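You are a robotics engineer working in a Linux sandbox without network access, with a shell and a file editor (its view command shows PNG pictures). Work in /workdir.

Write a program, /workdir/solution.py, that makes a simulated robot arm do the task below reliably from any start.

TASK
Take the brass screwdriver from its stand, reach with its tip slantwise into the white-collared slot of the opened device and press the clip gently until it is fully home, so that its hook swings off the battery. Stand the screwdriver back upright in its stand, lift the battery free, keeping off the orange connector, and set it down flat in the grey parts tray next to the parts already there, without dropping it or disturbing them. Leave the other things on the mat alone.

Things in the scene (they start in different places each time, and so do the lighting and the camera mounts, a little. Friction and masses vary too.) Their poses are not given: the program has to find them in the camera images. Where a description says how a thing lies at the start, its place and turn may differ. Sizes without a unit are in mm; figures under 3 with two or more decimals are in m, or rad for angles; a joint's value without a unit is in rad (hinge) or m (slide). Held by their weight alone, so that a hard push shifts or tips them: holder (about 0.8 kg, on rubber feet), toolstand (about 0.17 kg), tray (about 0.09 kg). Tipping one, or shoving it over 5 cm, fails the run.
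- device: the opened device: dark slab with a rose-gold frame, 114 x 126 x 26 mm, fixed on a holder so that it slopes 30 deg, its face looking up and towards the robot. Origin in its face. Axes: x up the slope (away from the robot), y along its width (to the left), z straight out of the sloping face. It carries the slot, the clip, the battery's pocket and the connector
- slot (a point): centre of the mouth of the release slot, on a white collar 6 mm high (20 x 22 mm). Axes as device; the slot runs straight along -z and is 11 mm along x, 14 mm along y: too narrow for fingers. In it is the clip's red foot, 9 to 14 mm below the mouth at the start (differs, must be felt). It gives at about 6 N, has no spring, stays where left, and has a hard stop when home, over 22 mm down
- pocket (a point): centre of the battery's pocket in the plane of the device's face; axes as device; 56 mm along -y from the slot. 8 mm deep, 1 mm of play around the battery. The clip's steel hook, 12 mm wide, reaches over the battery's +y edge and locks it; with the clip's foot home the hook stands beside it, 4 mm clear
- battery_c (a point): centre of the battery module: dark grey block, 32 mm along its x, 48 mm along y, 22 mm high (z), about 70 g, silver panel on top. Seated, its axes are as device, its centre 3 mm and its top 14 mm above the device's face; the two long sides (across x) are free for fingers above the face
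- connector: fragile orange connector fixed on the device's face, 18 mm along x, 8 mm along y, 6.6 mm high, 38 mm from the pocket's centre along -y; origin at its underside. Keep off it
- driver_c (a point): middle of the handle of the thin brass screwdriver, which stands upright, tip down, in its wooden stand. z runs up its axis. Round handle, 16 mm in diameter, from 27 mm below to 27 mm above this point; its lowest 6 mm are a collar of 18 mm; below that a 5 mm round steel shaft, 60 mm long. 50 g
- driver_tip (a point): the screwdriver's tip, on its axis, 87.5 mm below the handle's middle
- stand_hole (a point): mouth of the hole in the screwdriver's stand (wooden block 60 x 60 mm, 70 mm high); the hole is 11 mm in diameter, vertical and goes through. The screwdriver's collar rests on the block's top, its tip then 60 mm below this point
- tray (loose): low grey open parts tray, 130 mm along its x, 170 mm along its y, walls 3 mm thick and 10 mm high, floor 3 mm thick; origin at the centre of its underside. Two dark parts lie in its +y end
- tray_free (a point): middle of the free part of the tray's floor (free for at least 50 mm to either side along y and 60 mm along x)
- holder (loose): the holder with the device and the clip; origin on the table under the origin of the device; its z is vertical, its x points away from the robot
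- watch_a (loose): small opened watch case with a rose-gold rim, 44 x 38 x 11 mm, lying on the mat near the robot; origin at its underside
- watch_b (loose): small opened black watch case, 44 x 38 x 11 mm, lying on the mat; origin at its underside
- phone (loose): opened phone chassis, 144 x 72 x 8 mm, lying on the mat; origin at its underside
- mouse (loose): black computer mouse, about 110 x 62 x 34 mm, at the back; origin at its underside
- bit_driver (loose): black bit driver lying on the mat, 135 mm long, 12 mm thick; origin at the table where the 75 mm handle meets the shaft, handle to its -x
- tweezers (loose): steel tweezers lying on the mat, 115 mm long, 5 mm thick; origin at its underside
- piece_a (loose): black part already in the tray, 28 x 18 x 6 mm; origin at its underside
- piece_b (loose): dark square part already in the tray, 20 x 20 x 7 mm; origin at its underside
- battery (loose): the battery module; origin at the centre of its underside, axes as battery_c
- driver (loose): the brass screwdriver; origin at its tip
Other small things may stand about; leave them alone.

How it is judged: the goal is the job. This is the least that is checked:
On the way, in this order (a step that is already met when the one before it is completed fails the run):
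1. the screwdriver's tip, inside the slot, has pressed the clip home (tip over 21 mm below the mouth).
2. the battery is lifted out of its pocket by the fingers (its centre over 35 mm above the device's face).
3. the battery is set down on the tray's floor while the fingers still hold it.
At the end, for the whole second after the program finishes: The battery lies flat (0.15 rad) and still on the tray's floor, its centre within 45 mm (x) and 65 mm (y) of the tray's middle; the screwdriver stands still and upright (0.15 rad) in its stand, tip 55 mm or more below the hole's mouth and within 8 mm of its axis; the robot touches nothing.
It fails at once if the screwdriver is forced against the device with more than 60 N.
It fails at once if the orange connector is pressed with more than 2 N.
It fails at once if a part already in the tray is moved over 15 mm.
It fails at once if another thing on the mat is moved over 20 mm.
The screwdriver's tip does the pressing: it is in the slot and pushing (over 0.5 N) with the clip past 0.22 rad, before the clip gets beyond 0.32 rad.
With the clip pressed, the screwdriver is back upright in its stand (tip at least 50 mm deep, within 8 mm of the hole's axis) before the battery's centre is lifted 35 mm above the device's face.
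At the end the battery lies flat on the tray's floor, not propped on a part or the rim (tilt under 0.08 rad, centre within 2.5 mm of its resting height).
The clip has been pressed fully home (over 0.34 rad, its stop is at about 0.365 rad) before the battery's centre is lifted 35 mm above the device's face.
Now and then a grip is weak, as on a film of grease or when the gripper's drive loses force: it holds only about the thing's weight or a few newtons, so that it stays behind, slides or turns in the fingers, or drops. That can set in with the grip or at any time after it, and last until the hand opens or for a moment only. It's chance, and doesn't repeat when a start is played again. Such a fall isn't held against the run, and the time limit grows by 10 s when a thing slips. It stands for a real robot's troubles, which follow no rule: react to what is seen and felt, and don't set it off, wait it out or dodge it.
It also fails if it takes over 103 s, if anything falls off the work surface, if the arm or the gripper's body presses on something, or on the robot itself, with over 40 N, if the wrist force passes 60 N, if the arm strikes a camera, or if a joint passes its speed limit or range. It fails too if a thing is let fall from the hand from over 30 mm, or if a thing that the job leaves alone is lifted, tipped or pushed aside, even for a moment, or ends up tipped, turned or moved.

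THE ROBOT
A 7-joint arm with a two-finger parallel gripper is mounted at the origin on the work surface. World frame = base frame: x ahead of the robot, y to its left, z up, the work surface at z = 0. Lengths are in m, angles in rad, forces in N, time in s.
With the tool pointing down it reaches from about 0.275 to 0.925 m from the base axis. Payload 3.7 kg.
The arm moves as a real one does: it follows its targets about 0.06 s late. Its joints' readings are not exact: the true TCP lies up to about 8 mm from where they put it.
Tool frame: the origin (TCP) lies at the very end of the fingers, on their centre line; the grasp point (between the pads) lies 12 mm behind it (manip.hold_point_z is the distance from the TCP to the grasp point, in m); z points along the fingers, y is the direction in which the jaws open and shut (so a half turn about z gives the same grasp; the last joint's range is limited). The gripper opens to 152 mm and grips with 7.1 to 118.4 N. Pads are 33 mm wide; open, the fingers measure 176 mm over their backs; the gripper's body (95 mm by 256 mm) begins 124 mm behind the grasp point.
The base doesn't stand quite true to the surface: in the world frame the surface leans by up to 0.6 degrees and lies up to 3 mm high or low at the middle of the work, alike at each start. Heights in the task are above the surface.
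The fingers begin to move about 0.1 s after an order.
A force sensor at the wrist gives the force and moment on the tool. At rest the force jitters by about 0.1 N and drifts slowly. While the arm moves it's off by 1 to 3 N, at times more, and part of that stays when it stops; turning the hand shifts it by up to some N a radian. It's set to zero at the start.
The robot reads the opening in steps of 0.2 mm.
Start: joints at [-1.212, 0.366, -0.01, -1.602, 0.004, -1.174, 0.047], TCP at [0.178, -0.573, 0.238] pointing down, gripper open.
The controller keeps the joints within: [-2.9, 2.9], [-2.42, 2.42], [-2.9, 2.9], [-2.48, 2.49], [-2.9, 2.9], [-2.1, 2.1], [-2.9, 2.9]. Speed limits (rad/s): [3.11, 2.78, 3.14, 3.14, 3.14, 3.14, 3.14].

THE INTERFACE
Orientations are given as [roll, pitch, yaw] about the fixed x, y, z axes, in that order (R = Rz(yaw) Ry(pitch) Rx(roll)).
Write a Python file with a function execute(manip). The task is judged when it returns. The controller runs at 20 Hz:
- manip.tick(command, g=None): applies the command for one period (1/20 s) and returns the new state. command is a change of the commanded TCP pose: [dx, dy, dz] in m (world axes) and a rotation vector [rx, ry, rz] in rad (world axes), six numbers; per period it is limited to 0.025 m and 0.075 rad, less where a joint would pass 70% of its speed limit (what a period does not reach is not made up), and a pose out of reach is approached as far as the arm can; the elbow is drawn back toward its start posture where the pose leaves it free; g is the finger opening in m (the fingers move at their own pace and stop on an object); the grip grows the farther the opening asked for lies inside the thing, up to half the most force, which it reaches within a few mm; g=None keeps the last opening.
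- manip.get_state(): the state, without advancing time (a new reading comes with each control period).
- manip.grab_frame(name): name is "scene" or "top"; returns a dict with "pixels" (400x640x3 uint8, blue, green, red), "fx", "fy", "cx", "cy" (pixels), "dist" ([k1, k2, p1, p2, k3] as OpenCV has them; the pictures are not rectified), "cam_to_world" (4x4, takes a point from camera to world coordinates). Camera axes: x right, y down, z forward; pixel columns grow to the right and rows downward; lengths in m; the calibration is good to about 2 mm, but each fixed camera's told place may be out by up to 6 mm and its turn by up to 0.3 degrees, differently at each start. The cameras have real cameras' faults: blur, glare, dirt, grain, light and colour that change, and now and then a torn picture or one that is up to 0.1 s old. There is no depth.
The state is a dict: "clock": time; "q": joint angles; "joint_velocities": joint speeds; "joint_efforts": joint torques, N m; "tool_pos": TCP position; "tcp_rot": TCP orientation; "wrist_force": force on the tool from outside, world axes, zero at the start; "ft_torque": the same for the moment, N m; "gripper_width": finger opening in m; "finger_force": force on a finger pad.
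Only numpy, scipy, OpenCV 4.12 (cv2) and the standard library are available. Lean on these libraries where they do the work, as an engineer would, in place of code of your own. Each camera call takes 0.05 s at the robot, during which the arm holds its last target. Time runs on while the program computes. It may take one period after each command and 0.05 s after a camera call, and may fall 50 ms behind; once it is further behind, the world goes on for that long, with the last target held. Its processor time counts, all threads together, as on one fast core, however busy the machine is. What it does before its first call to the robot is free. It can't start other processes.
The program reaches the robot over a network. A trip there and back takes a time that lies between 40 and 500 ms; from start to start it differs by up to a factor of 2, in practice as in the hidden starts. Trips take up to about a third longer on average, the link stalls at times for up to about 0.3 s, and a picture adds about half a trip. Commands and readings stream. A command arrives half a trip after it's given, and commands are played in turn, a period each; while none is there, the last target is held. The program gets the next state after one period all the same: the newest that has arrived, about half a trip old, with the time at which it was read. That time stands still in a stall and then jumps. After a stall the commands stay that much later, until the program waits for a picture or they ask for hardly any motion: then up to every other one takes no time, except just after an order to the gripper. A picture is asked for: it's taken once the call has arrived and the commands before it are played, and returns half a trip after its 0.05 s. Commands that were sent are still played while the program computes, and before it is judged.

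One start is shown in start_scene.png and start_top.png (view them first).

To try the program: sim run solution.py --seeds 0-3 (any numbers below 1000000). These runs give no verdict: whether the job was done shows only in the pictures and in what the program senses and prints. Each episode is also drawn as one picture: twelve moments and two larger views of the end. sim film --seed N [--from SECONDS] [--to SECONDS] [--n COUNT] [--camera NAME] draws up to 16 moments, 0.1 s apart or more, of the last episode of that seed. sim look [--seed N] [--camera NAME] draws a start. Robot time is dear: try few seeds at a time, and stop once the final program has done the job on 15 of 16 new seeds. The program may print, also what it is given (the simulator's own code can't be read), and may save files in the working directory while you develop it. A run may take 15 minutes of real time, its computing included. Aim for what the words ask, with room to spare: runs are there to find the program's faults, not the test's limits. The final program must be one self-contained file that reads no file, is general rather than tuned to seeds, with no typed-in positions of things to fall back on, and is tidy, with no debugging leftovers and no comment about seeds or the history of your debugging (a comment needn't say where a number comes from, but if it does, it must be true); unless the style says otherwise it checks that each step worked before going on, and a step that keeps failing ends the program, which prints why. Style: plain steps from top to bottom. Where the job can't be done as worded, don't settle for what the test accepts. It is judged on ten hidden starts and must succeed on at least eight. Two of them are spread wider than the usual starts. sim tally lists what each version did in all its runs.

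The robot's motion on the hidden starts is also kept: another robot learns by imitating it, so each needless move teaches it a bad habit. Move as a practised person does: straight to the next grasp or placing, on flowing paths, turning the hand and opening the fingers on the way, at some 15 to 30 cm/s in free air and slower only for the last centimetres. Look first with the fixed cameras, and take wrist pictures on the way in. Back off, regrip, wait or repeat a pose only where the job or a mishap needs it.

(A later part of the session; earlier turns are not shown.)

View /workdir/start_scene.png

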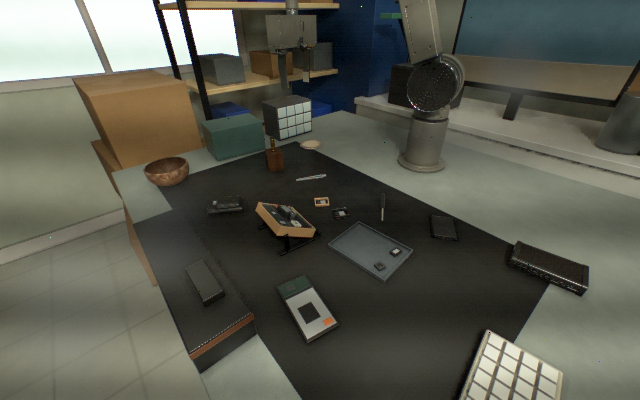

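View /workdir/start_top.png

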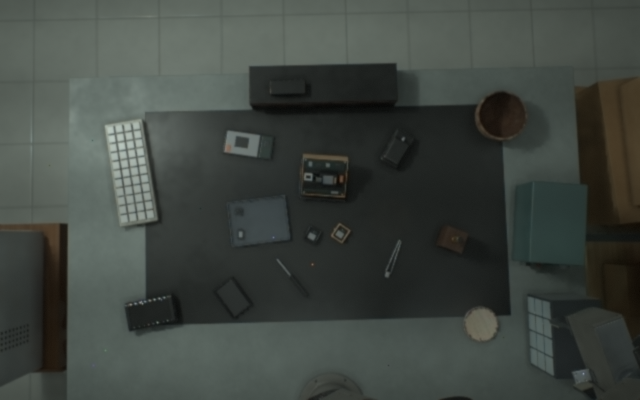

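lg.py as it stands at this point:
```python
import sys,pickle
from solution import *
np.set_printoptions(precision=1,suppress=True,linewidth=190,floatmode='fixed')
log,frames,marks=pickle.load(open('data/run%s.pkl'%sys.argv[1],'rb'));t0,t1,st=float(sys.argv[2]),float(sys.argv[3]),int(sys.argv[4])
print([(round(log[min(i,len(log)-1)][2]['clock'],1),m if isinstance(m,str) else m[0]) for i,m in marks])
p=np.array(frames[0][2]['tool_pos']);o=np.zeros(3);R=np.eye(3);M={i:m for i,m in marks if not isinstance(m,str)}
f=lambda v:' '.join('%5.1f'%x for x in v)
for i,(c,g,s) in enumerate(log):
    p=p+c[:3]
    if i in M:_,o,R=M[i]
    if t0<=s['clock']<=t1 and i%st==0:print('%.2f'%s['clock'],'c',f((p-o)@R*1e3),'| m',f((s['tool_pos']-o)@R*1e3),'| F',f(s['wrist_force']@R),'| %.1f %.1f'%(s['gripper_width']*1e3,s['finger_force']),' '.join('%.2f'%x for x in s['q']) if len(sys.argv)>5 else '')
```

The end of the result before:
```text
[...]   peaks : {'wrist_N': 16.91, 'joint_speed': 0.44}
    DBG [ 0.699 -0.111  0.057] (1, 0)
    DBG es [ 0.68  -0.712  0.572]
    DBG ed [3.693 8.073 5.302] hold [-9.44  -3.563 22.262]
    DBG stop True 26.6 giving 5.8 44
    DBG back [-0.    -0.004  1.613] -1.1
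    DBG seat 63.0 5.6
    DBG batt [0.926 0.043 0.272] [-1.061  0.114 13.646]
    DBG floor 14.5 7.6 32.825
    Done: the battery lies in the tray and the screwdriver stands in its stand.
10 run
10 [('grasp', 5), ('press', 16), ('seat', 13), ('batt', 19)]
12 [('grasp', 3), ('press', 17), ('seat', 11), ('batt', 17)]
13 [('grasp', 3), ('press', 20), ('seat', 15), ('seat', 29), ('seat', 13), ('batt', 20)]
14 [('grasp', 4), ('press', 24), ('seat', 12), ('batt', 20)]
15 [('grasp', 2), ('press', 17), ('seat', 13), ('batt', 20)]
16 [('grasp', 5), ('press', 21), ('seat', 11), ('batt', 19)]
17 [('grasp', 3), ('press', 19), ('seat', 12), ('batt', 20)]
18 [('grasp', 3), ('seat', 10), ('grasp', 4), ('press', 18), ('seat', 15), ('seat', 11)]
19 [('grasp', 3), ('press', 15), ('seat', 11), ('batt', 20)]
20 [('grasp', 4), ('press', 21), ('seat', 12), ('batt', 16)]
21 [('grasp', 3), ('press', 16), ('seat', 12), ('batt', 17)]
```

```bash
cd /workdir; export OPENBLAS_NUM_THREADS=1; python3 lg.py 18 0 0 1; python3 - <<'E'
import pickle,subprocess
for sd,ks in((13,(0,)),(18,(1,2))):
    log,fr,m=pickle.load(open('data/run%d.pkl'%sd,'rb'));T=[log[i][2]['clock'] for i,x in m if x[0]=='seat']
    for k in ks:print(subprocess.run(['python3','lg.py',str(sd),str(T[k]+.8),str(T[k]+3.4),'2'],capture_output=True,text=True).stdout)
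E
python3 ov.py 13 18 19 21 | grep -v DBG
```

View /workdir/z.png

```text
[(7.9, 'grasp'), (18.2, 'seat'), (24.6, 'grasp'), (31.5, 'press'), (40.0, 'seat'), (48.5, 'seat')]
[(7.8, 'grasp'), (14.4, 'press'), (22.7, 'seat'), (30.8, 'seat'), (35.1, 'seat'), (42.6, 'batt')]
23.61 c  -0.0   0.0   2.9 | m  -0.2  -0.4  13.2 | F   0.7  -1.8  -0.6 | 15.7 5.5 
23.71 c  -0.0   0.0   1.1 | m  -0.3  -0.4  11.1 | F   1.1  -2.4  -0.6 | 15.7 5.5 
23.71 c  -0.0   0.0  -0.7 | m  -0.3  -0.4  11.1 | F   1.1  -2.4  -0.6 | 15.7 5.5 
23.88 c  -0.0   0.0  -2.5 | m  -0.2  -0.5   8.1 | F   0.5  -2.1  -0.8 | 15.7 5.5 
24.00 c  -0.0   0.0  -4.3 | m  -0.2  -0.5   6.0 | F   1.0  -2.2  -0.5 | 15.7 5.5 
24.12 c  -0.0   0.0  -6.1 | m  -0.2  -0.4   4.1 | F   0.7  -1.7  -0.6 | 15.7 5.5 
24.19 c  -0.0   0.0  -7.9 | m  -0.2  -0.5   2.9 | F   0.6  -1.7  -0.6 | 15.7 5.5 
24.27 c  -0.0   0.0 -10.1 | m  -0.2  -0.4   1.6 | F   1.3  -1.7  -0.8 | 15.7 5.5 
24.43 c  -0.0   0.0 -14.0 | m   0.3  -0.7  -0.7 | F   1.6  -2.3  11.0 | 15.7 5.6 
24.48 c  -0.0   0.0 -14.0 | m   0.9  -0.8  -1.3 | F   1.7  -2.3  11.7 | 15.7 5.6 
24.63 c  -0.0   0.0 -14.0 | m   1.2  -0.8  -3.6 | F   2.2  -2.1  11.1 | 15.7 5.6 
24.69 c  -0.0   0.0 -14.0 | m   1.1  -0.8  -4.6 | F   2.0  -2.3  10.9 | 15.7 5.6 
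24.79 c  -0.0   0.0 -14.0 | m   1.2  -0.8  -6.5 | F   2.0  -1.7  11.3 | 15.7 5.6 
24.92 c  -0.0   0.0 -14.0 | m   1.4  -0.8  -9.8 | F   2.9  -1.2  12.2 | 15.7 5.6 
25.02 c  -0.0   0.0 -14.0 | m   0.9  -0.7 -12.3 | F   1.8  -1.5  11.0 | 15.7 5.6 
25.12 c  -0.0   0.0 -13.7 | m   0.9  -0.8 -12.4 | F   2.2  -1.7  11.8 | 15.7 5.6 
25.23 c  -0.0   0.0 -12.4 | m   1.0  -0.8 -12.5 | F   1.7  -1.7  12.3 | 15.7 5.6 
25.32 c  -0.0   0.0  -8.9 | m   1.1  -0.8 -12.5 | F   2.1  -1.8  12.8 | 15.7 5.6 
25.42 c  -0.0   0.0  -3.2 | m   1.1  -0.8 -12.5 | F   2.1  -2.0  13.2 | 15.7 5.6 
25.50 c  -0.0   0.0   3.5 | m   1.2  -0.8 -12.5 | F   2.0  -1.9  13.0 | 15.7 5.6 
25.62 c  -0.0   0.0  10.5 | m   1.3  -0.8 -12.5 | F   2.1  -2.1  13.9 | 15.4 24.4 
25.73 c  -0.0  -0.0  16.9 | m   1.4  -0.7 -12.6 | F   2.3  -1.8  14.5 | 15.2 35.3 
25.82 c  -0.1  -0.2  21.7 | m   1.4  -0.8 -12.6 | F   3.1  -2.1  14.5 | 15.2 35.4 
25.93 c  -0.3  -0.5  24.2 | m  -1.1  -0.7 -12.3 | F   4.8  -1.9   6.0 | 15.2 35.3 
26.02 c  -0.5  -0.9  24.9 | m  -5.4  -0.5  -9.5 | F  -1.0  -1.7  -2.5 | 15.2 35.3 
26.07 c  -0.7  -1.3  25.0 | m  -5.2  -0.4  -4.6 | F  -0.7  -1.5  -0.9 | 15.2 35.3 

[(7.9, 'grasp'), (18.2, 'seat'), (24.6, 'grasp'), (31.5, 'press'), (40.0, 'seat'), (48.5, 'seat')]
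40.83 c  -0.0  -0.0   1.3 | m  -0.4  -0.4  10.2 | F  -0.6  -2.3  -1.1 | 15.7 5.6 
40.86 c  -0.0  -0.0  -0.5 | m  -0.3  -0.5   9.6 | F  -0.4  -2.3  -0.6 | 15.7 5.6 
40.96 c  -0.0  -0.0  -2.3 | m  -0.3  -0.4   8.1 | F  -0.5  -1.8  -0.7 | 15.7 5.6 
41.11 c  -0.0  -0.0  -4.1 | m  -0.2  -0.5   5.8 | F  -0.2  -2.2  -0.4 | 15.7 5.6 
41.27 c  -0.0  -0.0  -5.9 | m  -0.2  -0.4   2.9 | F   0.0  -1.6  -0.6 | 15.7 5.6 
41.34 c  -0.0  -0.0  -7.7 | m  -0.2  -0.4   1.5 | F  -0.4  -2.0  -0.6 | 15.7 5.6 
41.46 c  -0.0  -0.0  -9.8 | m  -0.2  -0.5  -0.5 | F  -0.4  -2.1  -0.3 | 15.7 5.6 
41.56 c  -0.0  -0.0 -13.4 | m   0.1  -0.7  -2.0 | F  -0.8  -1.7  11.6 | 15.7 5.8 
41.65 c  -0.0  -0.0 -16.2 | m   1.0  -0.9  -2.8 | F  -0.4  -2.4  11.8 | 15.9 5.9 
41.77 c  -0.0  -0.0 -16.2 | m   1.1  -0.9  -4.9 | F  -0.4  -1.8  11.4 | 15.9 5.9 
41.88 c  -0.0  -0.0 -16.2 | m   1.1  -0.9  -6.7 | F   0.0  -1.6  11.3 | 15.9 5.9 
41.98 c  -0.0  -0.0 -16.2 | m   1.3  -0.9  -9.3 | F  -0.4  -2.0  11.7 | 15.9 6.0 
42.02 c  -0.0  -0.0 -16.2 | m   1.4  -0.9 -11.2 | F  -0.5  -1.9  11.6 | 15.9 6.1 
42.12 c  -0.0  -0.0 -16.2 | m   0.8  -0.7 -14.7 | F  -0.5  -1.4  10.6 | 15.9 5.9 
42.22 c  -0.0  -0.0 -16.1 | m   0.7  -0.7 -14.9 | F  -0.3  -1.6  11.9 | 15.9 5.9 
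42.35 c  -0.0  -0.0 -15.5 | m   0.9  -0.8 -15.0 | F  -0.7  -1.3  11.9 | 15.9 6.0 
42.45 c  -0.0  -0.0 -13.1 | m   1.0  -0.9 -15.0 | F  -0.4  -1.5  12.8 | 15.9 6.1 
42.52 c  -0.0  -0.0  -8.5 | m   1.1  -0.8 -15.1 | F  -0.6  -1.4  12.4 | 15.9 6.1 
42.61 c  -0.0  -0.0  -2.1 | m   1.2  -0.8 -15.1 | F  -0.7  -1.5  12.2 | 15.9 6.1 
42.67 c  -0.0  -0.0   4.8 | m   1.3  -0.9 -15.1 | F  -0.3  -1.4  11.8 | 15.9 6.1 
42.86 c  -0.0  -0.0  11.7 | m   1.5  -0.6 -15.2 | F  -1.2  -1.2  14.8 | 15.2 35.8 
42.95 c  -0.0  -0.0  17.9 | m   1.5  -0.9 -15.4 | F   0.6  -2.3   1.8 | 15.6 13.7 
43.05 c  -0.0  -0.0  22.3 | m  -2.1  -0.3 -15.0 | F  -0.1  -1.6  -1.0 | 15.9 3.1 
43.09 c  -0.1  -0.1  24.4 | m  -4.4   0.2 -13.7 | F  -0.4  -1.8  -1.6 | 15.9 3.0 
43.19 c  -0.1  -0.1  25.0 | m  -5.5   0.4  -5.8 | F  -0.4  -1.9  -1.6 | 15.2 34.8 
43.35 c  -0.1  -0.2  25.0 | m  -1.7  -0.3  10.6 | F  -0.7  -1.5   0.9 | 15.2 35.3 

[(7.9, 'grasp'), (18.2, 'seat'), (24.6, 'grasp'), (31.5, 'press'), (40.0, 'seat'), (48.5, 'seat')]
49.40 c  -0.0  -0.0   2.1 | m   1.0  -1.0  15.6 | F  -0.2  -1.7  -0.2 | 15.7 5.5 
49.49 c  -0.0  -0.0   0.3 | m   1.6  -1.0  13.1 | F  -0.0  -1.9  -0.0 | 15.7 5.5 
49.58 c  -0.0  -0.0  -1.5 | m   2.2  -0.9  10.6 | F   0.1  -2.4   0.1 | 15.7 5.5 
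49.67 c  -0.0  -0.0  -3.3 | m   2.7  -1.0   8.8 | F  -0.5  -2.2  -0.1 | 15.7 5.5 
49.79 c  -0.0  -0.0  -5.1 | m   3.2  -1.1   6.4 | F   0.3  -2.2  -0.4 | 15.7 5.5 
49.88 c  -0.0  -0.0  -6.9 | m   1.8  -0.8   3.9 | F  -0.2  -2.0  -0.8 | 15.7 5.5 
49.98 c  -0.0  -0.0  -8.8 | m   0.8  -0.7   1.5 | F   0.3  -1.9  -0.8 | 15.7 5.5 
50.08 c  -0.0  -0.0 -11.6 | m   0.4  -0.6  -0.6 | F  -0.3  -1.7   0.0 | 15.7 5.5 
50.18 c  -0.0  -0.0 -16.6 | m   0.1  -0.5  -2.5 | F  -1.0  -1.7   1.9 | 15.7 5.5 
50.28 c  -0.0  -0.0 -23.3 | m   0.6  -1.0  -3.6 | F  -1.8  -1.4  10.9 | 15.7 5.7 
50.33 c  -0.0  -0.0 -23.3 | m   0.8  -1.2  -4.1 | F  -1.4  -1.3  10.8 | 15.7 5.8 
50.42 c  -0.0  -0.0 -23.3 | m   0.9  -1.0  -5.7 | F  -1.2  -1.9  10.9 | 15.7 5.6 

13 es [-2.5  6.5  1.4] rough [-2.3  6.5  1. ] ed [1.2 9.8 3.2] rough [0.7 8.8 3.4] h [-6.  -4.   6.2] back [-1.1  0.7  1.6] [-0.  0.  0.]
13 first contact 10.923258398601362
18 es [ 0.3  5.3 -0.2] rough [ 0.3  5.1 -0.1] ed [ 1.2 11.1  2.6] rough [ 1.2 10.2  2.6] h [ -6.1  -6.2 153.9] back [-1.6  1.1  2.5] [-0.  -1.7 -0. ]
18 first contact 12.467170616106584
19 es [-4.8  8.2  1.7] rough [-5.1  7.1  2.1] ed [-0.2  9.6  3.6] rough [-0.2  6.5  2.1] h [-4.8 -4.8 20.9] back [-2.2  0.9  2.9] [-0.   1.3 -0. ]
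19 first contact 12.668491118924203
21 es [-0.5 -1.4  1.1] rough [ 0.1 -0.2 -0. ] ed [4.  8.7 3.8] rough [2.8 7.7 5. ] h [-9.4 -3.4 21.8] back [-0.4 -0.1  0.9] [-0.  -1.1  0. ]
21 first contact 11.528268991261282
```

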